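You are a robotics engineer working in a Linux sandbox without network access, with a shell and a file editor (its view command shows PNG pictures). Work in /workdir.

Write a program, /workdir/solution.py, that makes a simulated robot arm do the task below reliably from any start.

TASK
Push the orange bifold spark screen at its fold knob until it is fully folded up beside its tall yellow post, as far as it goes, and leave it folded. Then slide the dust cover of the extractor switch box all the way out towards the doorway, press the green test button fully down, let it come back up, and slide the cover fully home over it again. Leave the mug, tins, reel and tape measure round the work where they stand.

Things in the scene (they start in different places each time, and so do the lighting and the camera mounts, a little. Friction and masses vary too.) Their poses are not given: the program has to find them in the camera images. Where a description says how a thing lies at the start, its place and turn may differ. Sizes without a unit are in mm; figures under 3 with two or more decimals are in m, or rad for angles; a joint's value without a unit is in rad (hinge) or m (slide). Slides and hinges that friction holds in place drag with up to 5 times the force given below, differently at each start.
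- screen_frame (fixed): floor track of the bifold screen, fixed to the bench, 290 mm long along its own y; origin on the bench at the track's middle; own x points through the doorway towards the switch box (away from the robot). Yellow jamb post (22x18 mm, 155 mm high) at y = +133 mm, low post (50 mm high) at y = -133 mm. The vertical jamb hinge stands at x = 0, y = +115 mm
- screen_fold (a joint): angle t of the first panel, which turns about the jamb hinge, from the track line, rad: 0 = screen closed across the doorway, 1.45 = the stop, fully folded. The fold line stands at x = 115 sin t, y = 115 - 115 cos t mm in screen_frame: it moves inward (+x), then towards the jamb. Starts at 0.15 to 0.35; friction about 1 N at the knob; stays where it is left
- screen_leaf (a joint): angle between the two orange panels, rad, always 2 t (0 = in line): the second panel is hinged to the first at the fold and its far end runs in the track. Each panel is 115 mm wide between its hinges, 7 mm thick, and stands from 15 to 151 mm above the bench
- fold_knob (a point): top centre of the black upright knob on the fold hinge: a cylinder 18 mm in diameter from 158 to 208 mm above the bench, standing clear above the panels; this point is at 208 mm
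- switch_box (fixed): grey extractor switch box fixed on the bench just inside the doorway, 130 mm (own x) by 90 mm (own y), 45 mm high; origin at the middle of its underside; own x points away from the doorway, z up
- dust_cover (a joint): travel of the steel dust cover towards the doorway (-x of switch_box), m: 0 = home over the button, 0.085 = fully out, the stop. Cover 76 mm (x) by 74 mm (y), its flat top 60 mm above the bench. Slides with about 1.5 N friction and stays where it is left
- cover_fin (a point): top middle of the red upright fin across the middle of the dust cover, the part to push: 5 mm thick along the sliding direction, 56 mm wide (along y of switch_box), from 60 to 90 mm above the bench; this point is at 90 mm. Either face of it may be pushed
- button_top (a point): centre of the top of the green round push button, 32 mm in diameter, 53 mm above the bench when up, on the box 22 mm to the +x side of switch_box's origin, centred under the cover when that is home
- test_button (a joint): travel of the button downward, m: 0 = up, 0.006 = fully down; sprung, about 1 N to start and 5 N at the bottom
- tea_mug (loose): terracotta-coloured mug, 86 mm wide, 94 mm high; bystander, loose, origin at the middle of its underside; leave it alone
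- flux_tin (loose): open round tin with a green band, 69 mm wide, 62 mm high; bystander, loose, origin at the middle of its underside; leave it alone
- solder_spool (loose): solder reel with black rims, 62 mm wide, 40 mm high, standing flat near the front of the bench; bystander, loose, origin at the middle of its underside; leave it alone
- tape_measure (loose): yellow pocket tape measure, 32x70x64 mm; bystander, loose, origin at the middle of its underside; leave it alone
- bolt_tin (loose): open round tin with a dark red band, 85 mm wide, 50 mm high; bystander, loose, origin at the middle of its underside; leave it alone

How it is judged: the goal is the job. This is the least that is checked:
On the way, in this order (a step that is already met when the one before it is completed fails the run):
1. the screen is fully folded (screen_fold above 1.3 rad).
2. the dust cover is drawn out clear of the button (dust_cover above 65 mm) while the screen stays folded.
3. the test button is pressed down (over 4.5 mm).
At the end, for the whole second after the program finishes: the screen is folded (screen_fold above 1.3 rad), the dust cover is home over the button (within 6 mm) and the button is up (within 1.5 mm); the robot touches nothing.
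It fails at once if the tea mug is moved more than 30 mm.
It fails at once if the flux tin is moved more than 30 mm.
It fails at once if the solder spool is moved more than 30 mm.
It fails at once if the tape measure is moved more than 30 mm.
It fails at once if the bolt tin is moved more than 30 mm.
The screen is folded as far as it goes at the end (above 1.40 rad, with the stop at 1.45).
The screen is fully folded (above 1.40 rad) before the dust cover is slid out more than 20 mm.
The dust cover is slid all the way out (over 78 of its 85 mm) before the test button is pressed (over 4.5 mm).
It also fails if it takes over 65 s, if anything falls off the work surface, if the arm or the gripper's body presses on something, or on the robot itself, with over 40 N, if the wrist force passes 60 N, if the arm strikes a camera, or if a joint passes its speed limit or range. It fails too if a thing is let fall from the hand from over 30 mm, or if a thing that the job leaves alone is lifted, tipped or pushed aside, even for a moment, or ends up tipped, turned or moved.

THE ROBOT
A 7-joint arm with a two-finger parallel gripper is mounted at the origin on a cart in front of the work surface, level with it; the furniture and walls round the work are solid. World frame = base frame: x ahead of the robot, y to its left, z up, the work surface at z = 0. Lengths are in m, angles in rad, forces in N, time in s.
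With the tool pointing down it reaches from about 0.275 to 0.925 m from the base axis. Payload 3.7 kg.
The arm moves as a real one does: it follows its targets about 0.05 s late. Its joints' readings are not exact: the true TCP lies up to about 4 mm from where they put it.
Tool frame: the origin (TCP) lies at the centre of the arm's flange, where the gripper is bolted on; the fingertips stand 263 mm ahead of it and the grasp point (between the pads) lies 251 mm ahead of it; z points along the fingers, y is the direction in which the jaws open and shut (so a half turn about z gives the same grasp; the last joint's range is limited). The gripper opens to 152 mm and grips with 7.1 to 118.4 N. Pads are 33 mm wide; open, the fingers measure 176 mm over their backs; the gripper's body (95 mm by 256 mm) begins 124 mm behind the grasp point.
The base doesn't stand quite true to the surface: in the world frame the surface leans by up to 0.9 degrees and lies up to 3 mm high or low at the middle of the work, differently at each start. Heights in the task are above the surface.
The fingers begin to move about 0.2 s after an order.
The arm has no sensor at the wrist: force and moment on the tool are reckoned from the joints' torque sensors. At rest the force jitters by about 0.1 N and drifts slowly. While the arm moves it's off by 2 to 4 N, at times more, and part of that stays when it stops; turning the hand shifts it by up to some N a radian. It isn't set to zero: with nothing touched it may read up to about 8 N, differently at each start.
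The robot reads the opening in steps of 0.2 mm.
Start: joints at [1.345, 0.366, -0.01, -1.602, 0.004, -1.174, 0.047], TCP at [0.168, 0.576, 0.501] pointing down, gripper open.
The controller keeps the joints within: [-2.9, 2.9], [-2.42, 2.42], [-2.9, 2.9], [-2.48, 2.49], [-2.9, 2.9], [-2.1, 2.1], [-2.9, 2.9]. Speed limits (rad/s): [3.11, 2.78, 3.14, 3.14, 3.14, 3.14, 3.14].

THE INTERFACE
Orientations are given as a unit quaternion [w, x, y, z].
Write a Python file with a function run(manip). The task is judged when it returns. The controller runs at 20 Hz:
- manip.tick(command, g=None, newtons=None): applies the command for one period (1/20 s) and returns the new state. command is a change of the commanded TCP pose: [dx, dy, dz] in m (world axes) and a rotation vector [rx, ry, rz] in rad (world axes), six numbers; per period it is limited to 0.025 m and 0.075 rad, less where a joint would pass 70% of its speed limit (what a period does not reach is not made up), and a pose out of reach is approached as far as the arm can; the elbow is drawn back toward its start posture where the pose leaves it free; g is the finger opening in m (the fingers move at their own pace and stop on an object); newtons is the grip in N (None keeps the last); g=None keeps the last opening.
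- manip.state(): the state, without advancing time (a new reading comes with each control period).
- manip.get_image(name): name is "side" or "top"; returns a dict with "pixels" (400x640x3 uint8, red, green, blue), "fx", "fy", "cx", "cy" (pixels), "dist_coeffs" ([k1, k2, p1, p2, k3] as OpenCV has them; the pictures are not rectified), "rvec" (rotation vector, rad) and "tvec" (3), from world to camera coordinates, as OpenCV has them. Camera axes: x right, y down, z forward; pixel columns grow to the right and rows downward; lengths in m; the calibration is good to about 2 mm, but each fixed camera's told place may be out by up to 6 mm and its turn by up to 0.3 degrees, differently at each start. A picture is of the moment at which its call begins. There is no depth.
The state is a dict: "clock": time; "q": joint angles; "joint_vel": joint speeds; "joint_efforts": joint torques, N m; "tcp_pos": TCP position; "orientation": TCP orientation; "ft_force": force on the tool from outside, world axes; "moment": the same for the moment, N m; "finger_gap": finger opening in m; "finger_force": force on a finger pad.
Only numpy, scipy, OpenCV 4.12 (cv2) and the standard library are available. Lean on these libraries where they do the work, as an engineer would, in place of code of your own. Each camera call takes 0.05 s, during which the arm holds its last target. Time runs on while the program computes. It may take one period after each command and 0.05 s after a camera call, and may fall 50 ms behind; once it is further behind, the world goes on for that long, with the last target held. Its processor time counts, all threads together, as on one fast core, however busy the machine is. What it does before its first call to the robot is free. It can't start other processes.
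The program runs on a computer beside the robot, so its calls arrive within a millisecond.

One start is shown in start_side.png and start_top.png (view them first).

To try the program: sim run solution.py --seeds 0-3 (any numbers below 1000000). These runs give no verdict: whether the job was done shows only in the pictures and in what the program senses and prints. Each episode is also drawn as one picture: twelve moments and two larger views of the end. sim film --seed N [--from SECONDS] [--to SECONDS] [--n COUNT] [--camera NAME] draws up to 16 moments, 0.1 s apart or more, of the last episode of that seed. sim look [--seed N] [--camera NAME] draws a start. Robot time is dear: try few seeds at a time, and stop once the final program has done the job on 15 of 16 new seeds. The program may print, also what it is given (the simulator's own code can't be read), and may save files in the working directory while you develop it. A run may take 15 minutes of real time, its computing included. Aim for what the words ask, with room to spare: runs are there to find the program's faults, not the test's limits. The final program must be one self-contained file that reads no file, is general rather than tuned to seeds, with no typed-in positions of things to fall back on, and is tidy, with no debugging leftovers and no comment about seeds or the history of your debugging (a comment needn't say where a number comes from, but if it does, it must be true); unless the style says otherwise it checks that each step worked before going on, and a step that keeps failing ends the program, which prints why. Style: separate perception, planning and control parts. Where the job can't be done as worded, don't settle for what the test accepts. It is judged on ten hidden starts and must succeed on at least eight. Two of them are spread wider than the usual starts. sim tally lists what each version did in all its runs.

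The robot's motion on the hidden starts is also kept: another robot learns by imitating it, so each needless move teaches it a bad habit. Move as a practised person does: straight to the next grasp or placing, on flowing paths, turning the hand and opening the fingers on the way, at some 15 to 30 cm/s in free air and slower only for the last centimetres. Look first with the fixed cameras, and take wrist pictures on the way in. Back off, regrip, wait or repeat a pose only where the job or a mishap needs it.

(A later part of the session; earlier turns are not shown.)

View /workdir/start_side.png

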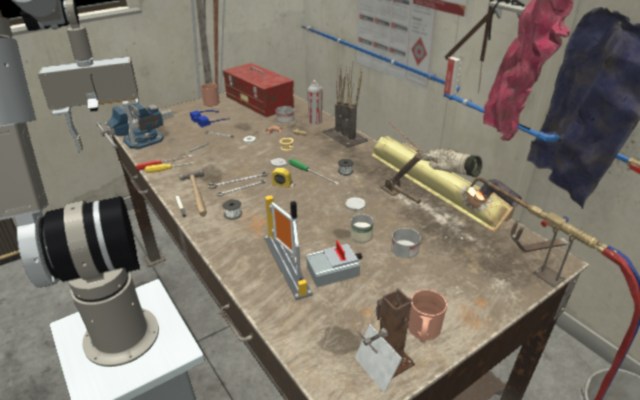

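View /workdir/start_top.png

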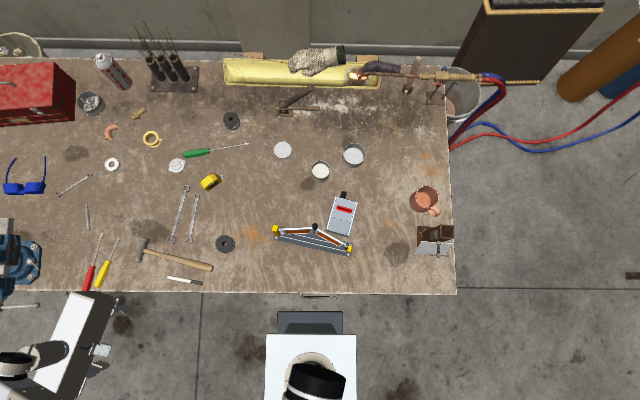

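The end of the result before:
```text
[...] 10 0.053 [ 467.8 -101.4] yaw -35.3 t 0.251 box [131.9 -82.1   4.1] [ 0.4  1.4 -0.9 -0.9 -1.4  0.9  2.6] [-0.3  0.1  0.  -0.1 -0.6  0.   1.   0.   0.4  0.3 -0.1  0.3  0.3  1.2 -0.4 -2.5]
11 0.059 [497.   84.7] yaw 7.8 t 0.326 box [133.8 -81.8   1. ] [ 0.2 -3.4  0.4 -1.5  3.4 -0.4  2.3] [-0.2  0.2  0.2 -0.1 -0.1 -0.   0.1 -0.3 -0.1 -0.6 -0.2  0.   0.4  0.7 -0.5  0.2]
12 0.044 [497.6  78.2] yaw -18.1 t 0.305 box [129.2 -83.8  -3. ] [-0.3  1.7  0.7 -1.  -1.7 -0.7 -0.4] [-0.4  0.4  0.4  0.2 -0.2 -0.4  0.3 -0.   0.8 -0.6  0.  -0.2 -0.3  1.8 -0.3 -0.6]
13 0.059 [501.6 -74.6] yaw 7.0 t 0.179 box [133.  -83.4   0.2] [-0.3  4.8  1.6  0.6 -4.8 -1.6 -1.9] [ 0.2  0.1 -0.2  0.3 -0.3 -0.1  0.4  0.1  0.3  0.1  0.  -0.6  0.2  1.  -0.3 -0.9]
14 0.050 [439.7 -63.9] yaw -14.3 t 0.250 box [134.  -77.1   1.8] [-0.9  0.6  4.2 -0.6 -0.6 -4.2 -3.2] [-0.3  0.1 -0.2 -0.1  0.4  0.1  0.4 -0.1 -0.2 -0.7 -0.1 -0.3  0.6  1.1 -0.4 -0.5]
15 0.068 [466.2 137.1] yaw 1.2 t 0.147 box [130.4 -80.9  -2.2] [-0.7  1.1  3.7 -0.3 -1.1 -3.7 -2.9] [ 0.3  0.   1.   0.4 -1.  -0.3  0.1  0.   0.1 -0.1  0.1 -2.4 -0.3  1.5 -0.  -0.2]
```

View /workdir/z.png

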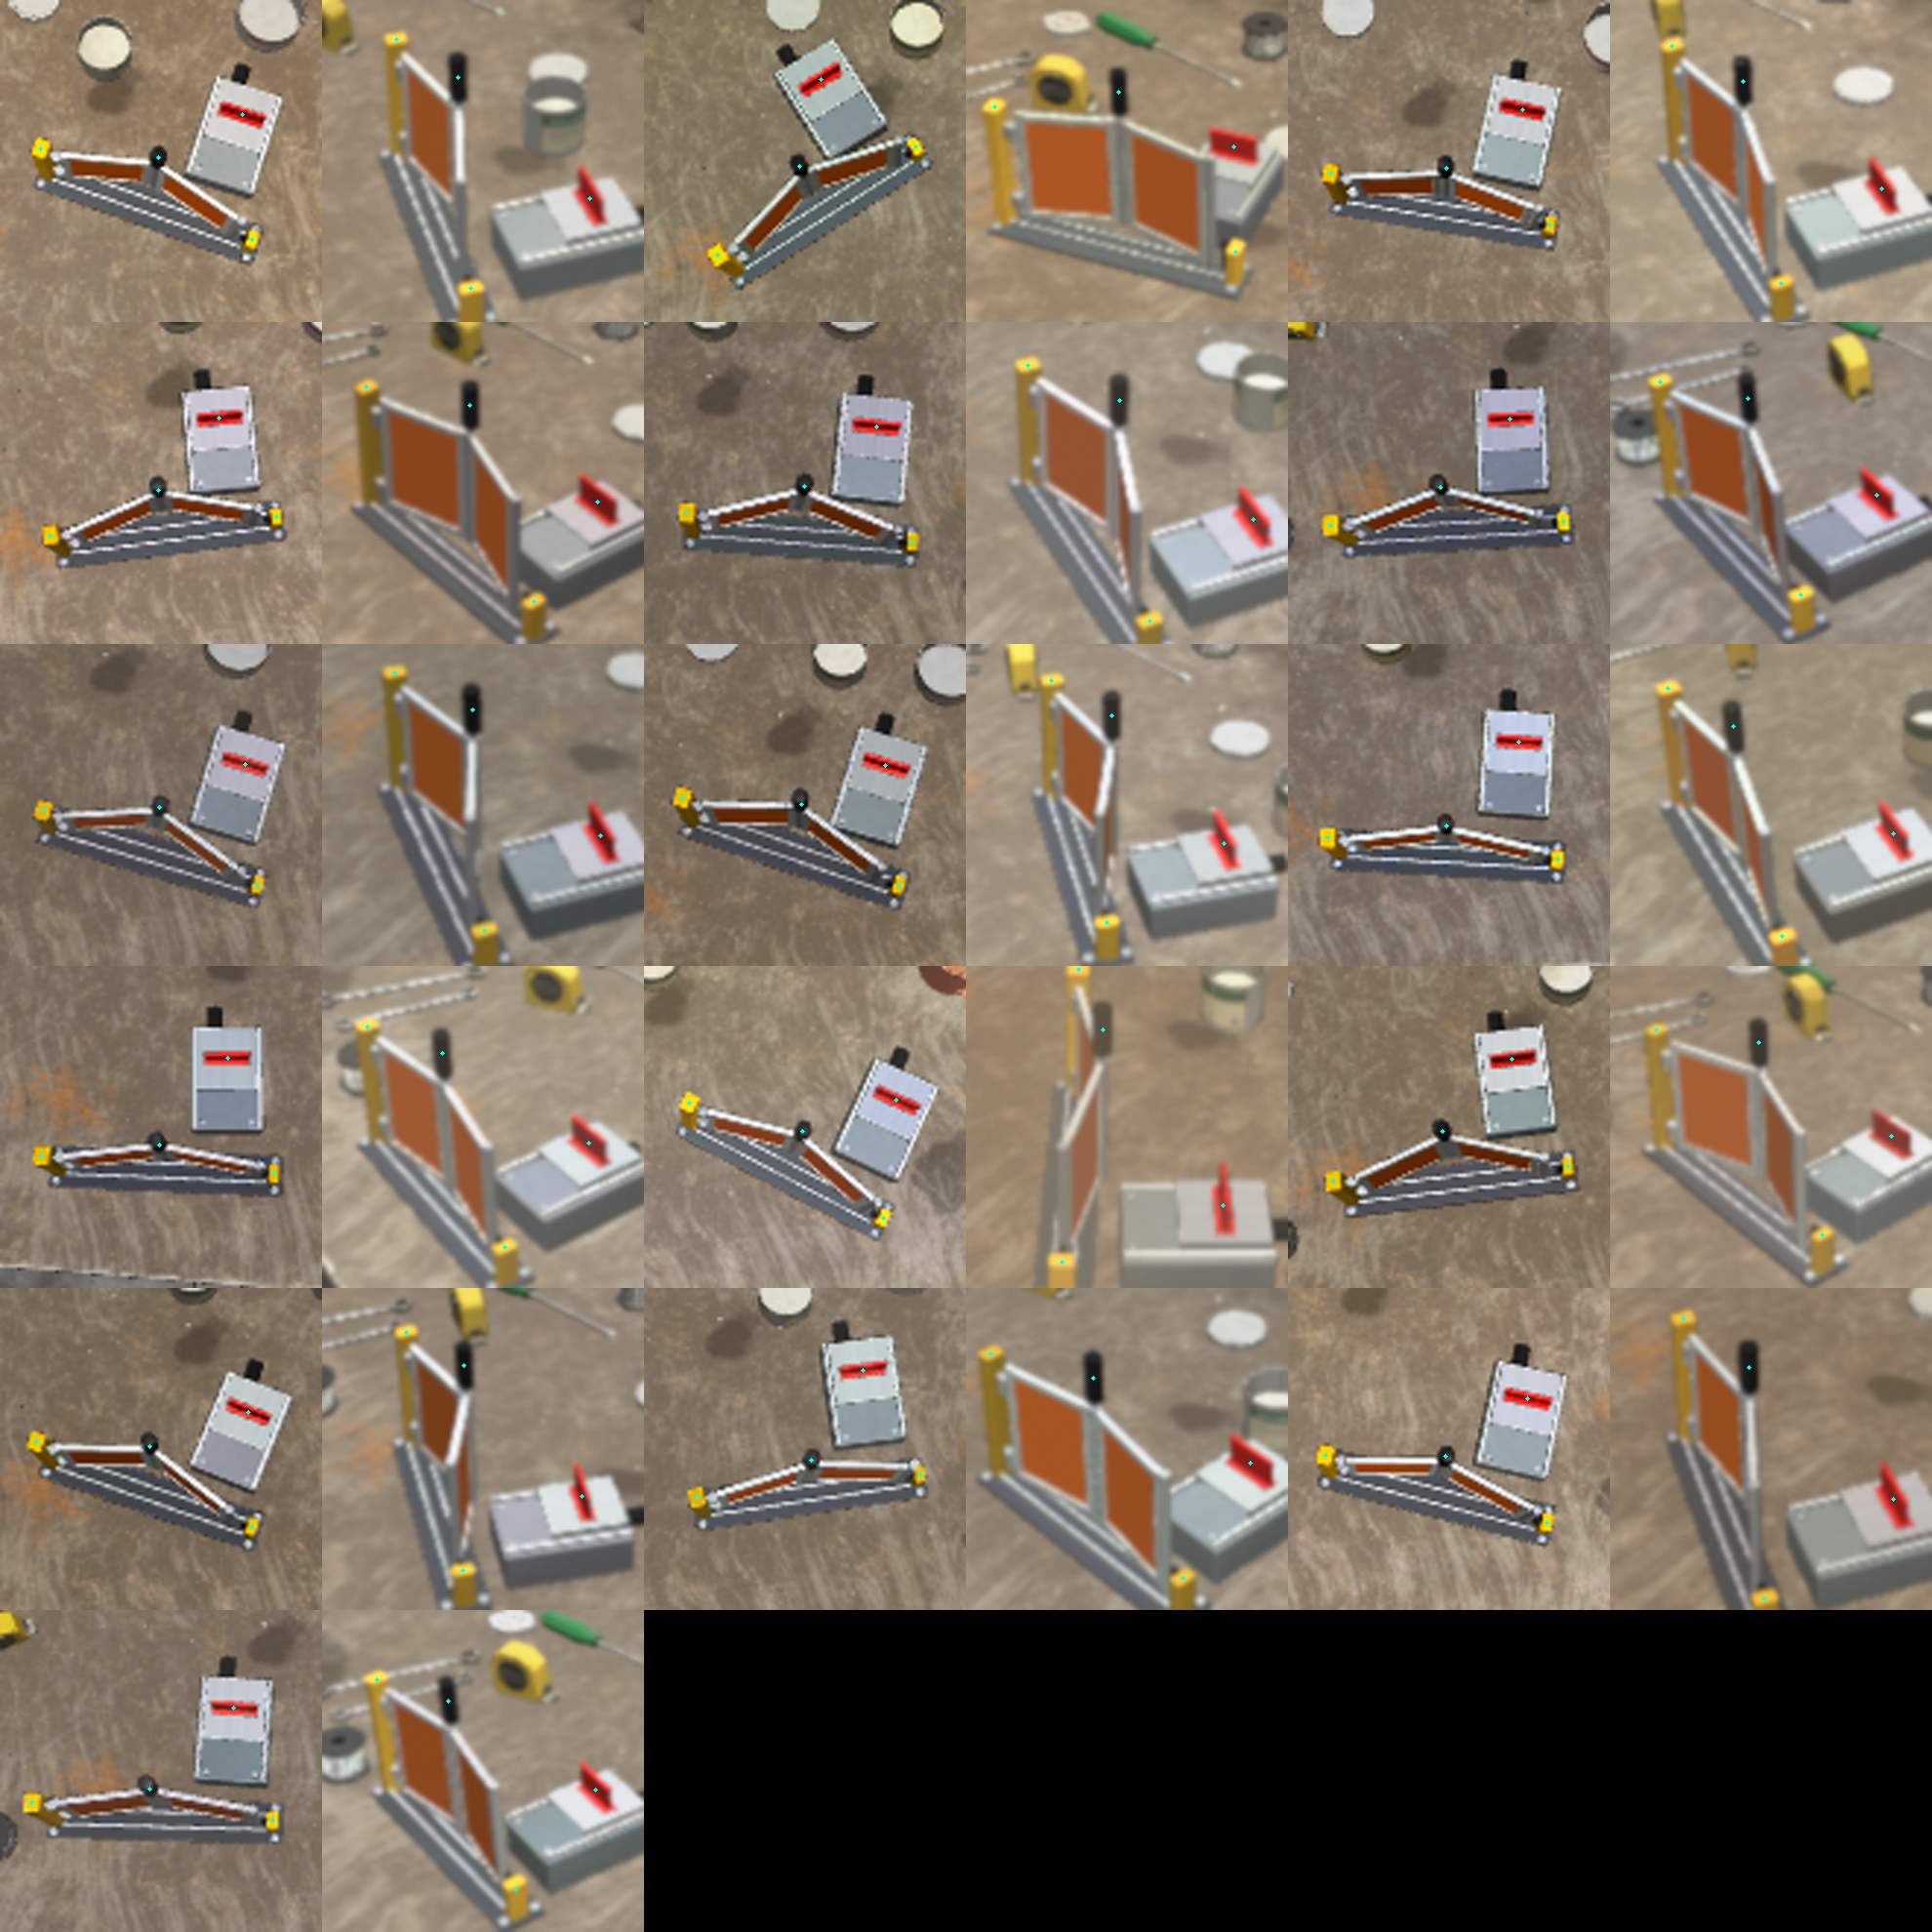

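```bash
cd /workdir; cat > p2.py <<'E'


# -------------------------------------------------------------------- planning
# A pose is [x, y, z, angle]: the place of the shut fingertips, pointing down, and
# the direction in which the broad back of a finger faces.

FREE_SPEED = 0.28
PUSH_SPEED = 0.12
FEEL_SPEED = 0.025
TURN_SPEED = 1.3
ACCELERATION = 0.7
FEEL_ZONE = 0.010       # crept through before a stop is due
OVERRUN = 0.018         # searched beyond it
STANDOFF = 0.014        # gap to a thing when the fingers are lined up to push it

KNOB_PUSH_Z = 0.182
FIN_PUSH_Z = 0.074
KNOB_REACH = KNOB_RADIUS + FINGER_THICKNESS
FIN_REACH = FIN_HALF_THICKNESS + FINGER_THICKNESS


@dataclass
class Stroke:
    """A path that runs on, without a halt, into a mechanical stop."""
    poses: np.ndarray
    speeds: np.ndarray
    stop: np.ndarray
    direction: np.ndarray


def pose(point, angle):
    return np.r_[point, angle]


def curve(controls):
    """Smooth path from the first to the last pose, rounding off those between."""
    knots = np.r_[0, 0, np.linspace(0, 1, len(controls) - 1), 1, 1]
    return BSpline(knots, np.array(controls), 2)(np.linspace(0, 1, 300))


def lengths(poses):
    return np.r_[0, np.cumsum(np.linalg.norm(np.diff(poses[:, :3], axis=0), axis=1))]


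def stroke(start, via, push):
    """Fly from `start` past the points `via` into the path `push`, which ends at a stop."""
    flight = curve([start[:3], *via, push[0, :3]])
    done = lengths(flight)
    turned = np.clip(done / (0.85 * done[-1]), 0, 1)
    turned = (turned + turned * turned * (3 - 2 * turned)) / 2
    flight = np.c_[flight, start[3] + turned * (push[0, 3] - start[3])]
    direction = push[-1, :3] - push[-2, :3]
    direction /= np.linalg.norm(direction)
    overrun = np.linspace(push[-1], push[-1] + OVERRUN * pose(direction, 0), 20)
    poses = np.vstack([flight, push[1:], overrun[1:]])
    along = lengths(poses)
    speeds = np.where(along < done[-1], FREE_SPEED, PUSH_SPEED)
    speeds[along > along[-1] - OVERRUN - FEEL_ZONE] = FEEL_SPEED
    return Stroke(poses, speeds, push[-1, :3], direction)


def timed(poses, speeds):
    """Poses one period apart, within the limits of speed, turning and acceleration."""
    along = lengths(poses)
    steps = np.diff(along)
    tangent = np.gradient(poses, along, axis=0)
    bend = np.linalg.norm(np.gradient(tangent[:, :3], along, axis=0), axis=1)
    speed = np.minimum(speeds, np.sqrt(ACCELERATION / (bend + 1e-9)))
    speed = np.minimum(speed, TURN_SPEED / (np.abs(tangent[:, 3]) + 1e-9))
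    speed[[0, -1]] = 0
    gain = 2 * ACCELERATION * along
    rising = np.minimum.accumulate(speed ** 2 - gain) + gain
    falling = np.minimum.accumulate((speed ** 2 + gain)[::-1])[::-1] - gain
    speed = np.sqrt(np.maximum(np.minimum(rising, falling), 0))
    times = np.r_[0, np.cumsum(2 * steps / (speed[1:] + speed[:-1]))]
    ticks = np.arange(PERIOD, times[-1] + PERIOD, PERIOD)
    return np.column_stack([np.interp(ticks, times, column) for column in poses.T])


def plan_fold(start, screen):
    """Come in behind the knob and walk it round its arc, facing along the arc."""
    def behind_knob(fold):
        angle = screen.yaw + fold
        return pose(screen.knob(fold, KNOB_PUSH_Z) - KNOB_REACH * heading(angle), angle)

    folds = np.linspace(screen.fold - STANDOFF / PANEL, FOLD_STOP, 150)
    push = np.array([behind_knob(fold) for fold in folds])
    run_up = push[0, :3] - 0.08 * heading(push[0, 3]) + [0, 0, 0.012]
    return stroke(start, [run_up], push)


def plan_open(start, box):
    """Leave the knob, come down beyond the fin and draw it towards the doorway."""
    first = FIN_REACH + STANDOFF
    push = np.linspace(pose(box.point(first, FIN_PUSH_Z), box.yaw),
                       pose(box.point(FIN_REACH - COVER_TRAVEL, FIN_PUSH_Z), box.yaw), 100)
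    via = [start[:3] - 0.04 * heading(start[3]), box.point(first + 0.015, 0.135),
           box.point(first + 0.015, FIN_PUSH_Z)]
    return stroke(start, via, push)


def plan_press(start, box):
    """Back off the fin, level, to above the button, and go down on it."""
    push = np.linspace(pose(box.point(0, BUTTON_UP_Z + 0.010), box.yaw),
                       pose(box.point(0, BUTTON_UP_Z - BUTTON_TRAVEL), box.yaw), 30)
    return stroke(start, [box.point(-0.025, FIN_PUSH_Z + 0.004), box.point(0, FIN_PUSH_Z + 0.004)], push)


def plan_close(start, box):
    """Rise off the button, hop over the fin and push it home."""
    first = -COVER_TRAVEL - FIN_REACH - 0.008
    hop = FIN_TOP_Z + 0.022
    push = np.linspace(pose(box.point(first, FIN_PUSH_Z), box.yaw),
                       pose(box.point(-FIN_REACH, FIN_PUSH_Z), box.yaw), 100)
    via = [at_height(start, hop), box.point(first - 0.014, hop), box.point(first - 0.014, FIN_PUSH_Z)]
    return stroke(start, via, push)


def plan_withdrawal(start, direction, z):
    """Back off against the direction of the last push and rise to height z."""
    back = start[:3] - 0.02 * direction
    path = curve([start[:3], back, at_height(back, z)])
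    return np.c_[path, np.full(len(path), start[3])]


# --------------------------------------------------------------------- control

STOP_FORCE = 9.0
GUARD_FORCE = 25.0


class Arm:
    """Moves the shut fingertips along planned paths and feels for stops."""

    def __init__(self, manip):
        self.manip = manip
        self.state = manip.state()
        self.command_position = np.array(self.state["tcp_pos"], float)
        self.command_rotation = self.rotation()
        x_axis = self.command_rotation.apply([1, 0, 0])
        self.target = pose(self.tip(), np.arctan2(x_axis[1], x_axis[0]) + np.pi / 2)

    def rotation(self):
        return Rotation.from_quat(np.roll(self.state["orientation"], -1))

    def tip(self):
        return self.state["tcp_pos"] + self.rotation().apply([0, 0, TIP_LENGTH])

    def force(self):
        return np.array(self.state["ft_force"])

    def step(self, target):
        position = target[:3] + [0, 0, TIP_LENGTH]
        rotation = Rotation.from_euler("xz", [np.pi, target[3] - np.pi / 2])
        turn = (rotation * self.command_rotation.inv()).as_rotvec()
        self.state = self.manip.tick(np.r_[position - self.command_position, turn], g=0.0, newtons=40)
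        self.target, self.command_position, self.command_rotation = target, position, rotation
        LOG.append(np.r_[self.state['clock'], target, self.tip(), self.force(), self.state['finger_gap'], self.state['q']])

    def move(self, poses):
        for target in timed(poses, FREE_SPEED):
            self.step(target)

    def push(self, stroke):
        """Run a stroke; return how far beyond its due place the stop was felt, or None."""
        loads = []
        for target in timed(stroke.poses, stroke.speeds):
            self.step(target)
            load = -self.force() @ stroke.direction
            offset = self.tip() - stroke.stop
            if np.linalg.norm(offset) > FEEL_ZONE + 0.006 and offset @ stroke.direction < 0:
                loads.append(load)
            elif load - np.median(loads[-5:]) > STOP_FORCE:
                return offset @ stroke.direction
            if np.linalg.norm(self.force()) > 35: raise TaskError('force')
        return None

LOG=[]
def run(manip):
    import pickle
    ims=[manip.get_image("top"),manip.get_image("side")]
    screen, box = survey(*map(View,ims))
    arm = Arm(manip)
    snaps=[];marks=[]
    def go(s):
        r=arm.push(s); marks.append((len(LOG),s.stop,s.direction)); print(arm.state['clock'],r)
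        snaps.append([manip.get_image("top"),manip.get_image("side")])
        for i in range(4): arm.step(arm.target)
        return r or 0
    try:
        s=plan_fold(arm.target,screen); go(s)
        s=plan_open(arm.target,box); box.origin=box.origin+go(s)*s.direction
        go(plan_press(arm.target,box))
        s=plan_close(arm.target,box); go(s)
        arm.move(plan_withdrawal(arm.target,s.direction,0.13))
    finally:
        k='%d'%(abs(ims[0]['tvec'][1])*1e6); print('KEY',k)
        pickle.dump((np.array(LOG),marks,snaps),open('data/L%s.pkl'%k,'wb'))
E
cat p1.py p2.py > dev.py
cat > r.sh <<'E'
sim run $1 --seeds $2 | tee out.txt | grep -v KEY
awk '/^seed/{s=$2; sub(":","",s)} /KEY/{print "mv data/L"$2".pkl data/log"s".pkl"}' out.txt | sh
E
sh r.sh dev.py 0
cat > lg.py <<'E'
import pickle,sys,numpy as np,cv2
np.set_printoptions(precision=1,suppress=True,linewidth=200)
L,marks,snaps=pickle.load(open(f'data/log{sys.argv[1]}.pkl','rb'))
j=0
for i,r in enumerate(L):
    if j<len(marks)-1 and i>=marks[j][0]+4: j+=1;print('---')
    _,s,d=marks[j]
    print('%.2f'%r[0],'cmd %.1f act %.1f load %.1f'%((r[1:4]-s)@d*1e3,(r[5:8]-s)@d*1e3,-r[8:11]@d),r[5:8]*1e3,(r[5:8]-r[1:4])*1e3,r[8:11],'%.1f'%(r[11]*1e3))
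E
python3 lg.py 0
```

```text
seed 0: stopped at 10.60 s: the program stopped with an error, or used up its computing time (10.6 s)
  peaks (forces smoothed over 0.04 s; joint_speed as a share of its limit): {'wrist_N': 44.14, 'joint_speed': 0.31}
  printed:
    numpy/_core/fromnumeric.py:3860: RuntimeWarning: Mean of empty slice.
      return _methods._mean(a, axis=axis, dtype=dtype,
    numpy/_core/_methods.py:144: RuntimeWarning: invalid value encountered in scalar divide
      ret = ret.dtype.type(ret / rcount)
    Traceback (most recent call last):
      File "/workdir/dev.py", line 428, in run
        s=plan_close(arm.target,box); go(s)
                                      ~~^^^
      File "/workdir/dev.py", line 420, in go
        r=arm.push(s); marks.append((len(LOG),s.stop,s.direction)); print(arm.state['clock'],r)
      File "/workdir/dev.py", line 409, in push
        if np.linalg.norm(self.force()) > 35: raise TaskError('force')
                                              ^^^^^^^^^^^^^^^^^^^^^^^^
    program.TaskError: force
    5.45 0.004301169625779822
    8.65 -0.002459277073543319
    10.25 -0.0008035357516771174
seed 0 drawn, picture: /workdir/pics/film_17_0.png
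1 run
0.15 cmd 127.7 act 128.6 load -4.4 [167.8 575.5 237.7] [-0.9  1.7  0.1] [ 2.5  3.5 -5.8] 152.4
0.20 cmd 126.9 act 128.6 load -4.2 [167.8 575.5 237.7] [-1.8  3.5  0.3] [ 2.4  3.5 -6. ] 152.4
0.25 cmd 125.2 act 128.7 load -5.2 [168.2 575.3 237.5] [-3.2  6.9  0.4] [ 1.7  5.4 -5.5] 152.4
0.30 cmd 122.7 act 127.6 load -4.7 [169.7 572.7 236.9] [-4.5  9.7  0.2] [ 1.   5.1 -5.5] 152.4
0.35 cmd 119.4 act 124.6 load -4.2 [171.9 567.2 236.1] [-5.8 11.1 -0.1] [ 0.7  4.8 -5.9] 147.6
0.40 cmd 115.4 act 120.5 load -4.3 [175.2 559.5 235.5] [-7.  11.9 -0.1] [ 1.2  4.5 -5.8] 138.4
0.45 cmd 110.7 act 116.0 load -3.9 [179.9 550.1 235.1] [-7.5 12.6  0.3] [ 1.4  3.9 -6.5] 128.0
0.50 cmd 105.2 act 111.2 load -4.5 [185.6 539.6 234.9] [-7.8 13.7  0.9] [ 1.9  4.2 -6.8] 117.1
0.55 cmd 99.4 act 105.9 load -4.5 [191.9 527.9 234.4] [-8.  14.4  1.4] [ 2.   4.1 -6.6] 105.7
0.60 cmd 93.6 act 100.1 load -4.7 [198.6 515.4 233.8] [-7.8 14.3  1.8] [ 2.9  3.7 -7.2] 94.4
0.65 cmd 87.8 act 94.2 load -5.0 [205.4 502.7 233.2] [-7.4 13.9  2.1] [ 3.7  3.5 -5.7] 83.3
0.70 cmd 82.1 act 88.5 load -4.6 [212.2 490.1 232.5] [-7.1 13.6  2.3] [ 3.   3.5 -6.7] 71.9
0.75 cmd 76.6 act 82.8 load -5.5 [218.8 477.7 231.7] [-6.7 13.   2.4] [ 4.1  3.8 -6.8] 60.6
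0.80 cmd 71.4 act 77.3 load -5.4 [225.3 465.7 230.9] [-6.3 12.4  2.5] [ 4.   3.8 -6.3] 49.3
0.85 cmd 66.3 act 72.0 load -5.3 [231.4 454.2 230.1] [-6.  11.9  2.5] [ 4.8  2.9 -5.5] 37.9
0.90 cmd 61.4 act 66.9 load -5.2 [237.3 443.2 229.2] [-5.7 11.5  2.5] [ 4.7  2.9 -6.3] 26.8
0.95 cmd 56.6 act 62.0 load -4.5 [243.  432.6 228.4] [-5.6 11.2  2.4] [ 4.8  1.9 -6.1] 15.5
1.00 cmd 51.9 act 57.3 load -5.4 [248.6 422.2 227.5] [-5.5 11.   2.4] [ 5.3  2.7 -6.5] 5.7
1.05 cmd 47.4 act 52.6 load -5.2 [254.  412.1 226.7] [-5.3 10.8  2.3] [ 5.3  2.4 -6.4] 2.0
1.10 cmd 42.9 act 48.1 load -4.6 [259.4 402.1 225.9] [-5.2 10.7  2.3] [ 5.1  1.8 -6.3] 0.7
1.15 cmd 38.5 act 43.6 load -4.6 [264.7 392.4 225.2] [-5.2 10.5  2.3] [ 5.4  1.6 -6.8] 0.4
1.20 cmd 34.2 act 39.2 load -5.3 [269.9 382.7 224.4] [-5.1 10.4  2.3] [ 5.8  2.1 -6.4] 0.4
1.25 cmd 29.9 act 34.9 load -4.0 [275.  373.2 223.6] [-5.  10.3  2.3] [ 5.7  0.6 -5.9] 0.4
1.30 cmd 25.7 act 30.7 load -3.5 [280.2 363.8 222.9] [-5.  10.2  2.3] [ 4.9  0.6 -5.1] 0.4
1.35 cmd 21.5 act 26.5 load -3.2 [285.3 354.5 222.2] [-4.9 10.1  2.3] [ 5.   0.1 -5.6] 0.4
1.40 cmd 17.4 act 22.3 load -4.6 [290.3 345.3 221.4] [-4.9 10.   2.3] [ 5.3  1.7 -6.9] 0.4
1.45 cmd 13.3 act 18.2 load -4.1 [295.4 336.1 220.7] [-4.9  9.9  2.3] [ 5.6  0.8 -6.3] 0.4
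1.50 cmd 9.2 act 14.1 load -4.1 [300.4 327.  220. ] [-4.8  9.9  2.3] [ 5.5  0.9 -6.5] 0.4
1.55 cmd 5.2 act 10.0 load -3.1 [305.4 318.  219.3] [-4.8  9.8  2.3] [ 5.1 -0.1 -6.2] 0.4
1.60 cmd 1.2 act 5.9 load -3.7 [310.5 308.9 218.5] [-4.8  9.8  2.3] [ 5.4  0.5 -6.6] 0.4
1.65 cmd -2.8 act 1.9 load -4.2 [315.5 299.9 217.8] [-4.9  9.8  2.3] [ 6.7  0.1 -6.9] 0.4
1.70 cmd -6.9 act -2.1 load -2.5 [320.6 290.8 217.1] [-4.9  9.8  2.3] [ 4.8 -0.6 -6.6] 0.4
1.75 cmd -10.9 act -6.1 load -3.2 [325.6 281.8 216.3] [-4.9  9.9  2.3] [ 5.7 -0.4 -7.5] 0.4
1.80 cmd -14.9 act -10.1 load -2.3 [330.8 272.7 215.7] [-5.   9.9  2.4] [ 5.6 -1.4 -7.1] 0.4
1.85 cmd -18.9 act -14.1 load -2.1 [336.  263.7 215.2] [-5.  10.   2.7] [ 5.5 -1.7 -6.7] 0.4
1.90 cmd -22.9 act -18.0 load -1.9 [341.2 254.6 214.9] [-5.  10.2  3.1] [ 5.4 -1.8 -7. ] 0.4
1.95 cmd -26.9 act -21.8 load -2.5 [346.6 245.5 214.7] [-5.  10.4  3.8] [ 5.5 -1.1 -7.1] 0.4
2.00 cmd -31.0 act -25.7 load -2.0 [352.  236.4 214.8] [-5.  10.7  4.6] [ 4.8 -1.3 -7.6] 0.4
2.05 cmd -35.1 act -29.5 load -1.5 [357.6 227.2 214.9] [-5.  11.   5.6] [ 4.8 -1.8 -6.9] 0.4
2.10 cmd -39.2 act -33.5 load -0.5 [363.2 217.7 214.7] [-5.1 11.2  6.1] [ 3.7 -2.2 -7. ] 0.4
2.15 cmd -43.4 act -38.0 load -0.9 [368.5 207.9 213.8] [-5.6 11.2  6.1] [ 3.7 -1.7 -7.4] 0.4
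2.20 cmd -47.7 act -43.0 load -0.8 [373.6 197.6 212.5] [-6.5 10.9  5.7] [ 3.5 -1.8 -6.6] 0.4
2.25 cmd -51.9 act -48.5 load 0.4 [378.3 187.  210.8] [-7.8 10.5  4.9] [ 2.6 -2.5 -6.2] 0.4
2.30 cmd -56.3 act -54.4 load 0.1 [382.8 176.  208.9] [-9.7 10.   3.9] [ 2.2 -1.8 -6. ] 0.4
2.35 cmd -60.8 act -60.4 load 1.7 [387.4 164.8 207. ] [-11.7   9.6   2.9] [ 2.3 -3.9 -7.9] 0.4
2.40 cmd -65.3 act -65.3 load 1.5 [393.4 154.  205.7] [-12.7   9.9   2.7] [ 1.6 -3.2 -7.8] 0.4
2.45 cmd -70.0 act -69.7 load 1.2 [400.2 143.1 204.7] [-13.1  10.6   2.7] [ 1.8 -3.  -6.6] 0.4
2.50 cmd -74.7 act -74.1 load 1.7 [407.4 131.8 203.7] [-13.3  11.1   2.9] [ 2.2 -3.9 -7.5] 0.4
2.55 cmd -79.3 act -78.7 load 1.9 [414.9 120.2 202.7] [-13.4  11.2   2.9] [ 2.1 -4.1 -6.4] 0.4
2.60 cmd -83.8 act -83.2 load 1.8 [422.6 108.5 201.6] [-13.3  11.2   3. ] [ 2.2 -4.  -6.7] 0.4
2.65 cmd -88.2 act -87.5 load 2.0 [430.5  96.9 200.5] [-13.2  11.2   3. ] [ 2.2 -4.2 -6.6] 0.4
2.70 cmd -92.4 act -91.5 load 2.8 [438.7  85.4 199.4] [-12.9  11.2   3.1] [ 1.  -4.3 -7.1] 0.4
2.75 cmd -96.5 act -95.4 load 3.2 [447.1  74.  198.3] [-12.5  11.2   3.1] [ 0.6 -4.4 -6.6] 0.4
2.80 cmd -100.5 act -99.1 load 2.3 [455.8  62.5 197.2] [-11.9  11.1   3.2] [ 0.7 -3.4 -6.9] 0.4
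2.85 cmd -104.2 act -103.4 load 2.4 [464.8  50.  196.3] [-11.3   9.8   3.6] [ 0.5 -3.4 -6.7] 0.4
2.90 cmd -107.6 act -108.6 load 2.9 [473.7  36.5 195.5] [-10.9   7.3   4.1] [ 1.5 -4.9 -6.2] 0.4
2.95 cmd -110.8 act -113.2 load 2.9 [482.   24.2 194.6] [-11.4   5.8   4.4] [ 1.1 -4.5 -5.6] 0.4
3.00 cmd -113.5 act -116.6 load 2.7 [490.5  13.3 193.5] [-11.9   5.4   4.7] [ 0.8 -4.1 -6.6] 0.4
3.05 cmd -115.6 act -119.2 load 1.9 [499.6   2.8 192.4] [-12.2   4.9   5. ] [ 1.9 -3.9 -6.9] 0.4
3.10 cmd -116.8 act -121.4 load 2.4 [508.8  -7.1 191.3] [-11.7   3.3   5.2] [ 2.1 -4.7 -6.7] 0.4
3.15 cmd -117.1 act -122.9 load 3.8 [517.7 -16.  190. ] [-10.7   0.9   5.1] [ 1.9 -6.3 -7.3] 0.4
3.20 cmd -116.6 act -123.6 load 4.2 [525.7 -23.1 188.7] [-9.8 -1.4  4.8] [ 1.6 -6.6 -6.8] 0.4
3.25 cmd -115.3 act -123.2 load 4.0 [532.8 -28.1 187.4] [-8.7 -3.1  4.5] [ 1.9 -6.6 -6. ] 0.4
3.30 cmd -113.7 act -121.7 load 3.8 [538.9 -30.9 186.3] [-7.4 -4.3  4.1] [ 1.4 -6.  -6.3] 0.4
3.35 cmd -112.4 act -119.2 load 4.4 [543.8 -31.6 185.4] [-6.3 -3.6  3.4] [ 0.8 -6.2 -6. ] 0.4
3.40 cmd -110.7 act -115.9 load 2.9 [548.2 -30.9 184.7] [-7.3 -1.   2.7] [-0.5 -3.3 -6.5] 0.4
3.45 cmd -108.5 act -113.4 load 3.6 [553.1 -31.5 184.6] [-8.1  0.1  2.6] [-0.9 -3.9 -6.1] 0.4
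3.50 cmd -106.1 act -110.6 load 2.9 [558.9 -32.5 185. ] [-8.1  0.6  3. ] [-0.5 -3.3 -5.8] 0.4
3.55 cmd -103.4 act -108.1 load 4.4 [564.6 -33.7 185.2] [-8.3  0.5  3.2] [-1.8 -4.2 -8.1] 0.4
3.60 cmd -100.4 act -105.7 load 5.0 [570.  -34.9 185.3] [-8.8  0.2  3.3] [-1.9 -4.8 -8.9] 0.4
3.65 cmd -97.1 act -102.9 load 4.7 [575.8 -35.9 185.2] [-9.  -0.3  3.2] [-1.3 -5.  -8.9] 0.4
3.70 cmd -93.6 act -99.7 load 4.4 [581.8 -36.6 185.2] [-9.  -0.7  3.2] [-0.9 -4.9 -9. ] 0.4
3.75 cmd -89.9 act -96.3 load 4.3 [587.8 -36.9 185.3] [-9.  -1.2  3.3] [-0.6 -4.9 -9.8] 0.4
3.80 cmd -85.9 act -92.7 load 4.9 [593.9 -37.  185.3] [-8.9 -1.6  3.3] [-0.2 -6.1 -8.8] 0.4
3.85 cmd -81.7 act -88.8 load 5.3 [599.9 -36.8 185.3] [-8.9 -2.1  3.3] [-0.  -6.7 -8.2] 0.4
3.90 cmd -77.3 act -84.7 load 4.8 [605.9 -36.2 185.3] [-8.8 -2.5  3.3] [ 0.6 -6.6 -8.4] 0.4
3.95 cmd -72.7 act -80.3 load 4.8 [611.9 -35.4 185.4] [-8.6 -3.   3.4] [ 0.2 -6.2 -8.1] 0.4
4.00 cmd -67.8 act -75.7 load 4.2 [617.9 -34.2 185.4] [-8.4 -3.4  3.4] [ 0.5 -5.7 -7.7] 0.4
4.05 cmd -62.9 act -70.9 load 3.6 [623.8 -32.7 185.5] [-8.2 -3.8  3.5] [ 1.2 -5.4 -7.9] 0.4
4.10 cmd -57.7 act -65.9 load 3.6 [629.6 -30.9 185.6] [-8.  -4.2  3.6] [ 1.8 -6.  -7.8] 0.4
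4.15 cmd -52.4 act -60.8 load 2.9 [635.3 -28.8 185.6] [-7.8 -4.6  3.6] [ 2.6 -5.7 -7.2] 0.4
4.20 cmd -47.0 act -55.5 load 2.8 [640.9 -26.4 185.7] [-7.5 -4.9  3.7] [ 2.9 -5.8 -7.2] 0.4
4.25 cmd -41.4 act -50.0 load 2.4 [646.3 -23.8 185.8] [-7.2 -5.2  3.8] [ 4.4 -6.5 -6.8] 0.4
4.30 cmd -35.7 act -44.4 load 2.3 [651.7 -20.8 185.8] [-7.  -5.5  3.8] [ 4.6 -6.5 -7.8] 0.4
4.35 cmd -30.0 act -38.6 load 3.2 [656.8 -17.5 185.9] [-6.7 -5.8  3.9] [ 3.7 -6.9 -8.3] 0.4
4.40 cmd -24.1 act -32.8 load 2.9 [661.8 -14.  185.9] [-6.4 -6.1  3.9] [ 3.6 -6.6 -7.8] 0.4
4.45 cmd -18.2 act -26.9 load 2.1 [666.6 -10.2 186. ] [-6.  -6.3  4. ] [ 4.7 -6.3 -7.5] 0.4
4.50 cmd -13.4 act -20.9 load 1.4 [671.1  -6.2 186. ] [-5.  -5.7  4. ] [ 5.5 -6.  -5.7] 0.4
4.55 cmd -10.2 act -15.4 load -0.2 [674.9  -2.1 185.9] [-3.4 -3.9  3.9] [ 5.9 -4.4 -5.1] 0.4
4.60 cmd -8.7 act -11.2 load -1.2 [677.3   1.2 185.6] [-1.9 -1.7  3.6] [ 5.9 -3.1 -5.6] 0.4
4.65 cmd -7.4 act -9.0 load -0.5 [678.4   3.1 185.4] [-1.7 -0.7  3.4] [ 4.6 -3.  -6.1] 0.4
4.70 cmd -6.2 act -8.1 load 0.2 [679.1   3.9 185.4] [-1.8 -0.9  3.4] [ 3.7 -3.2 -4.9] 0.4
4.75 cmd -5.0 act -7.1 load 0.7 [679.8   4.5 185.2] [-1.9 -1.3  3.2] [ 3.2 -3.4 -5. ] 0.4
4.80 cmd -3.7 act -5.9 load 0.6 [680.8   5.3 184.9] [-1.8 -1.4  2.9] [ 3.  -3.1 -5.2] 0.4
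4.85 cmd -2.5 act -4.4 load 0.5 [681.9   6.4 184.4] [-1.4 -1.3  2.4] [ 3.4 -3.3 -5.3] 0.4
4.90 cmd -1.2 act -2.8 load 0.2 [683.    7.5 184. ] [-1.1 -1.2  2. ] [ 3.5 -3.  -5.5] 0.4
4.95 cmd 0.0 act -1.3 load -0.1 [684.    8.6 183.5] [-0.9 -1.1  1.5] [ 3.6 -2.7 -5.8] 0.4
5.00 cmd 1.3 act 0.1 load 0.4 [684.9   9.7 183.2] [-0.7 -1.   1.2] [ 3.2 -3.  -5.9] 0.4
5.05 cmd 2.5 act 1.5 load -0.4 [685.8  10.8 183. ] [-0.6 -0.8  1. ] [ 3.4 -2.1 -5.8] 0.4
5.10 cmd 3.8 act 2.5 load 0.1 [686.6  11.4 182.8] [-0.6 -1.2  0.8] [ 3.  -2.5 -6.2] 0.4
5.15 cmd 5.0 act 3.2 load 0.4 [687.3  11.7 182.7] [-0.6 -1.9  0.7] [ 2.8 -2.8 -6.3] 0.4
5.20 cmd 6.3 act 3.9 load 0.7 [688.1  12.  182.6] [-0.6 -2.5  0.6] [ 2.6 -2.9 -6.3] 0.4
5.25 cmd 7.5 act 4.2 load 3.8 [688.4  12.2 182.5] [-1.1 -3.4  0.5] [-0.3 -4.5 -4.1] 0.4
5.30 cmd 8.8 act 4.2 load 5.9 [688.4  12.2 182.5] [-1.9 -4.3  0.5] [-3.  -5.2 -2.6] 0.4
5.35 cmd 10.0 act 4.3 load 7.9 [688.4  12.2 182.5] [-2.6 -5.3  0.5] [-5.  -6.2 -1.4] 0.4
5.40 cmd 11.3 act 4.3 load 10.0 [688.4  12.3 182.5] [-3.4 -6.3  0.5] [-7.  -7.2 -0.4] 0.4
5.45 cmd 12.5 act 4.3 load 12.1 [688.4  12.3 182.4] [-4.2 -7.2  0.4] [-9.1 -8.3  1.1] 0.4
5.60 cmd 12.5 act 4.3 load 12.9 [688.5  12.2 182.3] [-4.1 -7.3  0.3] [-9.4 -9.   1.5] 0.4
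5.65 cmd 12.5 act 4.3 load 12.5 [688.5  12.2 182.3] [-4.1 -7.3  0.3] [-9.5 -8.5  1.6] 0.4
5.70 cmd 12.5 act 4.3 load 13.1 [688.5  12.2 182.3] [-4.1 -7.3  0.3] [-9.8 -9.   1.6] 0.4
5.75 cmd 12.5 act 4.3 load 14.7 [688.5  12.2 182.3] [-4.1 -7.3  0.3] [-10.7 -10.3   2.4] 0.4
---
5.80 cmd -55.2 act -53.8 load -7.5 [688.5  12.2 182.3] [-3.6 -6.5  0.4] [-11.5 -10.5   2.5] 0.4
5.85 cmd -54.9 act -53.8 load -7.9 [688.5  12.2 182.3] [-2.5 -4.1  0.4] [-11.9 -10.3   2.6] 0.4
5.90 cmd -54.5 act -53.8 load -9.0 [688.5  12.3 182.3] [-0.8 -0.1  0.6] [-13.  -10.3   3.1] 0.4
5.95 cmd -54.4 act -54.1 load -0.0 [688.6  11.7 182.2] [1.4 5.1 0.9] [-0.7 -2.1 -5.1] 0.4
6.00 cmd -54.8 act -56.3 load 5.8 [690.2   9.4 181.6] [ 5.1 10.3  1.1] [ 6.4  0.8 -5.7] 0.4
6.05 cmd -56.0 act -57.4 load 4.4 [689.6   4.4 180.4] [ 6.5 14.6  1.4] [ 5.   1.1 -6.5] 0.4
6.10 cmd -57.8 act -58.3 load 3.9 [687.8  -3.8 179.4] [ 6.  16.1  2.3] [ 4.4  0.8 -8.1] 0.4
6.15 cmd -60.1 act -60.3 load 4.6 [686.5 -13.9 179.2] [ 5.3 15.   4.1] [ 4.4 -1.3 -7.1] 0.4
6.20 cmd -62.5 act -63.1 load 6.4 [685.9 -24.2 179.1] [ 5. 13.  6.] [ 5.7 -3.1 -5.2] 0.4
6.25 cmd -65.2 act -65.3 load 5.5 [685.1 -33.5 177.6] [ 4.  11.6  6.7] [ 4.6 -3.5 -5.9] 0.4
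6.30 cmd -67.9 act -66.7 load 5.0 [683.8 -41.8 174.9] [ 2.4 11.   6.1] [ 4.3 -2.8 -6. ] 0.4
6.35 cmd -70.8 act -67.7 load 5.3 [682.3 -49.4 171.5] [ 0.4 10.8  4.9] [ 4.7 -2.5 -5.8] 0.4
6.40 cmd -73.7 act -68.8 load 4.4 [681.  -56.5 167.9] [-1.6 10.9  3.6] [ 3.6 -3.3 -6.6] 0.4
6.45 cmd -76.8 act -71.0 load 3.9 [681.  -63.5 165. ] [-2.4 10.9  3. ] [ 3.1 -2.9 -6.2] 0.4
6.50 cmd -80.0 act -74.0 load 3.7 [681.8 -70.5 162.5] [-2.6 11.   2.8] [ 2.7 -3.5 -5.8] 0.4
6.55 cmd -83.3 act -77.3 load 3.5 [682.9 -77.5 160.1] [-2.6 11.1  2.8] [ 2.5 -3.5 -6. ] 0.4
6.60 cmd -86.6 act -80.6 load 3.7 [684.  -84.4 157.7] [-2.5 11.2  3. ] [ 2.7 -3.7 -5.7] 0.4
6.65 cmd -89.9 act -83.9 load 3.5 [685.2 -91.4 155.2] [-2.5 11.4  3.2] [ 2.5 -3.3 -5.9] 0.4
6.70 cmd -93.3 act -87.3 load 3.4 [686.3 -98.4 152.4] [-2.4 11.5  3.5] [ 2.7 -2.5 -6.2] 0.4
6.75 cmd -96.7 act -90.6 load 2.5 [ 687.5 -105.5  149.3] [-2.4 11.8  3.9] [ 1.7 -2.8 -5.9] 0.4
6.80 cmd -100.2 act -94.1 load 1.4 [ 688.7 -112.7  145.8] [-2.4 12.   4.4] [ 0.4 -3.  -6.2] 0.4
6.85 cmd -103.7 act -97.6 load 2.0 [ 689.9 -120.1  141.9] [-2.3 12.3  5.3] [ 1.1 -3.  -6.4] 0.4
6.90 cmd -107.4 act -101.3 load 1.7 [ 691.2 -127.7  137.2] [-2.2 12.5  6.6] [ 0.8 -3.1 -4. ] 0.4
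6.95 cmd -110.5 act -105.0 load 1.7 [ 692.6 -135.4  131.5] [-1.9 11.5  7.8] [ 0.4 -4.2 -4.4] 0.4
7.00 cmd -112.6 act -108.3 load 2.0 [ 693.6 -142.7  124.6] [-1.6  8.6  7.7] [ 0.3 -5.3 -6.1] 0.4
7.05 cmd -113.7 act -110.6 load 1.1 [ 694.1 -148.3  117.4] [-1.4  5.4  7.1] [-1.  -6.4 -7.7] 0.4
7.10 cmd -114.0 act -113.4 load 0.5 [ 695.9 -151.6  111.1] [0.3 2.7 7.7] [-1.3 -5.3 -7. ] 0.4
7.15 cmd -113.6 act -116.6 load 2.2 [ 698.8 -153.1  105.6] [ 3.6  1.1 10.4] [ 1.3 -2.8 -4.2] 0.4
7.20 cmd -112.2 act -118.1 load 3.1 [ 699.6 -155.1   98.9] [ 5.7 -1.4 12.1] [ 1.8 -4.2 -4.7] 0.4
7.25 cmd -109.8 act -116.7 load 3.2 [ 698.  -155.8   91.3] [ 6.4 -2.9 10.6] [ 1.7 -4.9 -7.5] 0.4
7.30 cmd -106.6 act -113.7 load 3.3 [ 695.1 -154.8   84.2] [ 6.4 -2.9  7.5] [ 1.8 -5.1 -8. ] 0.4
7.35 cmd -102.8 act -109.4 load 3.4 [ 691.3 -153.    78.4] [ 6.2 -2.3  3.8] [ 1.9 -5.  -5.6] 0.4
7.40 cmd -98.1 act -103.8 load 3.4 [ 686.1 -150.8   72.6] [ 5.5 -1.6 -1.4] [ 1.9 -4.9 -8. ] 0.4
7.45 cmd -92.2 act -97.4 load 3.4 [ 680.  -148.6   68.9] [ 5.  -1.3 -5.1] [ 1.9 -5.  -9.4] 0.4
7.50 cmd -86.2 act -90.8 load 3.0 [ 673.7 -146.9   67.6] [ 4.4 -1.5 -6.4] [ 1.8 -4.1 -7.8] 0.4
7.55 cmd -80.2 act -85.4 load 7.5 [ 668.3 -145.7   68. ] [ 4.7 -2.3 -6. ] [  6.7  -3.7 -10.2] 0.4
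7.60 cmd -74.2 act -80.7 load 7.5 [ 663.7 -145.1   69. ] [ 5.7 -3.5 -5. ] [ 6.9 -2.9 -9.1] 0.4
7.65 cmd -68.2 act -75.5 load 7.5 [ 658.4 -144.4   69.8] [ 6.1 -4.8 -4.2] [ 6.9 -3.  -8.6] 0.4
7.70 cmd -62.2 act -69.8 load 7.1 [ 652.7 -143.2   70.2] [ 6.1 -5.5 -3.8] [ 6.7 -2.4 -9. ] 0.4
7.75 cmd -56.2 act -63.9 load 7.1 [ 647.  -141.6   70.4] [ 6.1 -5.8 -3.6] [ 6.7 -2.3 -9.3] 0.4
7.80 cmd -50.2 act -57.9 load 6.9 [ 641.3 -139.7   70.5] [ 6.1 -5.9 -3.5] [ 6.6 -2.  -9.3] 0.4
7.85 cmd -44.2 act -51.9 load 7.2 [ 635.6 -137.9   70.5] [ 6.1 -6.  -3.5] [ 6.7 -2.7 -8.6] 0.4
7.90 cmd -38.2 act -45.9 load 7.0 [ 629.9 -136.    70.5] [ 6.1 -6.  -3.5] [ 6.5 -2.7 -8.6] 0.4
7.95 cmd -32.2 act -39.9 load 6.7 [ 624.2 -134.1   70.6] [ 6.  -6.1 -3.4] [ 6.  -3.2 -9.2] 0.4
8.00 cmd -26.2 act -33.9 load 6.5 [ 618.5 -132.3   70.6] [ 6.  -6.1 -3.4] [ 5.7 -3.6 -9.1] 0.4
8.05 cmd -20.2 act -27.9 load 6.9 [ 612.8 -130.4   70.6] [ 6.  -6.2 -3.4] [ 6.2 -3.3 -9.5] 0.4
8.10 cmd -14.7 act -21.9 load 6.6 [ 607.1 -128.5   70.7] [ 5.5 -6.1 -3.3] [ 5.9 -3.3 -9.9] 0.4
8.15 cmd -11.0 act -16.2 load 5.5 [ 601.7 -126.8   70.9] [ 3.7 -5.6 -3.1] [  4.5  -3.9 -10.1] 0.4
8.20 cmd -8.9 act -11.7 load 4.7 [ 597.4 -125.4   71.5] [ 1.3 -4.8 -2.5] [  3.3  -5.  -10.1] 0.4
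8.25 cmd -7.7 act -9.1 load 4.6 [ 595.  -124.4   72.4] [ 0.1 -4.2 -1.6] [ 2.8 -6.3 -9.2] 0.4
8.30 cmd -6.4 act -8.0 load 5.5 [ 594.1 -123.7   73.1] [ 0.3 -3.9 -0.9] [ 3.4 -7.1 -8.7] 0.4
8.35 cmd -5.2 act -7.2 load 5.9 [ 593.4 -123.    73.6] [ 0.9 -3.6 -0.4] [ 3.4 -8.5 -7.6] 0.4
8.40 cmd -3.9 act -6.0 load 5.7 [ 592.5 -122.2   73.8] [ 1.1 -3.2 -0.2] [ 3.  -8.7 -6.9] 0.4
8.45 cmd -2.7 act -4.6 load 5.7 [ 591.4 -121.3   74. ] [ 1.2 -2.7 -0. ] [ 3.  -8.7 -6.3] 0.4
8.50 cmd -1.4 act -3.2 load 6.0 [ 590.2 -120.2   74.1] [ 1.2 -2.1  0.1] [ 3.4 -8.6 -6.5] 0.4
8.55 cmd -0.2 act -2.5 load 10.7 [ 589.7 -119.7   74.3] [ 1.8 -1.9  0.3] [  7.  -12.8 -12.6] 0.4
8.60 cmd 1.1 act -2.5 load 13.9 [ 589.7 -119.4   74.6] [ 3.1 -2.   0.6] [  9.5 -15.4 -14.9] 0.4
8.65 cmd 2.3 act -2.5 load 17.0 [ 589.8 -119.2   74.7] [ 4.3 -2.2  0.7] [ 11.8 -18.1 -17.4] 0.4
8.80 cmd 2.3 act -2.5 load 17.9 [ 589.9 -118.8   75.2] [ 4.4 -1.8  1.2] [ 12.3 -19.6 -17.1] 0.4
8.85 cmd 2.3 act -2.5 load 15.7 [ 589.9 -118.7   75.1] [ 4.5 -1.8  1.1] [  9.6 -20.6 -13.4] 0.4
8.90 cmd 2.3 act -2.5 load 13.3 [ 590.2 -118.1   75.2] [ 4.7 -1.1  1.2] [  8.  -17.7  -7. ] 0.4
8.95 cmd 2.3 act -2.4 load 17.6 [ 590.3 -117.5   75.3] [ 4.8 -0.5  1.3] [ 11.  -22.4 -12.6] 0.4
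---
9.00 cmd -27.1 act -28.4 load -13.4 [ 590.4 -117.3   75.4] [ 4.  -0.   1.4] [ 10.5 -21.6 -13.4] 0.4
9.05 cmd -27.3 act -28.3 load -1.7 [ 590.5 -117.    75.3] [1.7 1.1 1. ] [  6.6 -16.9  -1.7] 0.4
9.10 cmd -27.6 act -28.1 load -7.4 [ 590.8 -116.4   75.1] [-2.1  3.1  0.5] [  3.5 -13.   -7.4] 0.4
9.15 cmd -28.1 act -29.2 load -6.0 [ 591.6 -115.2   76.2] [-7.1  6.3  1.2] [-2.7 -3.6 -6. ] 0.4
9.20 cmd -28.7 act -31.1 load -5.2 [ 595.8 -115.    78.1] [-10.3   9.    2.5] [-2.6 -3.  -5.2] 0.4
9.25 cmd -29.4 act -33.0 load -4.9 [ 603.9 -116.9   80. ] [-11.4  10.1   3.6] [-1.7 -3.6 -4.9] 0.4
9.30 cmd -30.1 act -34.3 load -5.0 [ 613.6 -119.9   81.3] [-11.9  10.7   4.2] [-0.8 -3.8 -5. ] 0.4
9.35 cmd -30.6 act -35.1 load -5.4 [ 624.1 -123.3   82.1] [-10.4  10.3   4.4] [ 1.6 -4.  -5.4] 0.4
9.40 cmd -30.9 act -35.1 load -6.2 [ 633.8 -126.6   82.1] [-8.   9.4  4.2] [ 1.7 -4.5 -6.2] 0.4
9.45 cmd -30.8 act -34.7 load -6.3 [ 641.5 -129.3   81.7] [-5.9  8.7  3.9] [ 1.3 -4.7 -6.3] 0.4
9.50 cmd -29.3 act -34.0 load -6.5 [ 647.3 -131.4   81. ] [-4.2  8.   4.7] [ 1.7 -4.4 -6.5] 0.4
9.55 cmd -26.5 act -32.5 load -5.6 [ 651.5 -133.2   79.5] [-2.8  7.1  6. ] [ 1.1 -4.6 -5.6] 0.4
9.60 cmd -22.1 act -29.8 load -4.7 [ 654.3 -134.9   76.8] [-1.8  6.   7.7] [ 1.9 -5.1 -4.7] 0.4
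9.65 cmd -16.5 act -25.4 load -4.4 [ 654.5 -136.2   72.4] [-2.3  5.   8.9] [ 0.1 -5.3 -4.4] 0.4
9.70 cmd -12.4 act -20.0 load -6.8 [ 655.  -137.3   67. ] [-1.8  3.9  7.5] [-0.3 -5.6 -6.8] 0.4
9.75 cmd -10.1 act -15.4 load -7.7 [ 656.8 -138.5   62.4] [0.  2.7 5.3] [ 0.5 -5.8 -7.7] 0.4
9.80 cmd -8.8 act -12.4 load -7.4 [ 658.1 -139.4   59.4] [1.4 1.7 3.6] [ 0.5 -5.5 -7.4] 0.4
9.85 cmd -7.6 act -10.9 load -6.3 [ 659.1 -140.1   57.9] [2.3 1.  3.3] [ 0.5 -5.3 -6.3] 0.4
9.90 cmd -6.3 act -10.1 load -5.2 [ 659.7 -140.8   57.1] [3.  0.3 3.7] [ 0.6 -5.5 -5.2] 0.4
9.95 cmd -5.1 act -9.0 load -4.9 [ 659.5 -141.2   56. ] [ 2.8 -0.   4. ] [ 0.5 -5.7 -4.9] 0.4
10.00 cmd -3.8 act -7.7 load -5.2 [ 659.  -141.4   54.7] [ 2.3 -0.2  3.9] [ 0.1 -5.9 -5.2] 0.4
10.05 cmd -2.6 act -6.3 load -4.1 [ 658.7 -141.4   53.3] [ 1.9 -0.3  3.8] [ 0.8 -5.  -4.1] 0.4
10.10 cmd -1.3 act -4.9 load -2.7 [ 658.7 -141.4   51.9] [ 1.9 -0.3  3.6] [ 1.8 -4.6 -2.7] 0.4
10.15 cmd -0.1 act -3.4 load -1.7 [ 658.7 -141.4   50.4] [ 1.9 -0.3  3.4] [ 2.7 -4.3 -1.7] 0.4
10.20 cmd 1.2 act -2.0 load -1.1 [ 658.7 -141.4   49. ] [ 1.9 -0.3  3.2] [ 3.1 -4.5 -1.1] 0.4
10.25 cmd 2.4 act -0.8 load 15.1 [ 658.7 -141.4   47.8] [ 1.9 -0.3  3.2] [ 1.6 -2.8 15.1] 0.4
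10.40 cmd 2.4 act -0.4 load 28.2 [ 658.7 -141.4   47.4] [ 1.9 -0.3  2.8] [-1.  -1.4 28.2] 0.4
10.45 cmd 2.4 act -0.4 load 29.6 [ 658.7 -141.4   47.4] [ 1.9 -0.3  2.8] [-2.4 -0.2 29.6] 0.4
10.50 cmd 2.4 act -0.3 load 32.6 [ 658.7 -141.4   47.3] [ 2.  -0.3  2.7] [-5.1 -0.  32.6] 0.4
10.55 cmd 2.4 act -0.2 load 35.9 [ 658.8 -141.4   47.2] [ 2.  -0.3  2.6] [-7.7  0.8 35.9] 0.4
10.60 cmd 1.3 act -0.0 load 40.6 [ 658.7 -141.4   47. ] [ 2.  -0.3  1.4] [-6.   1.1 40.6] 0.4
```

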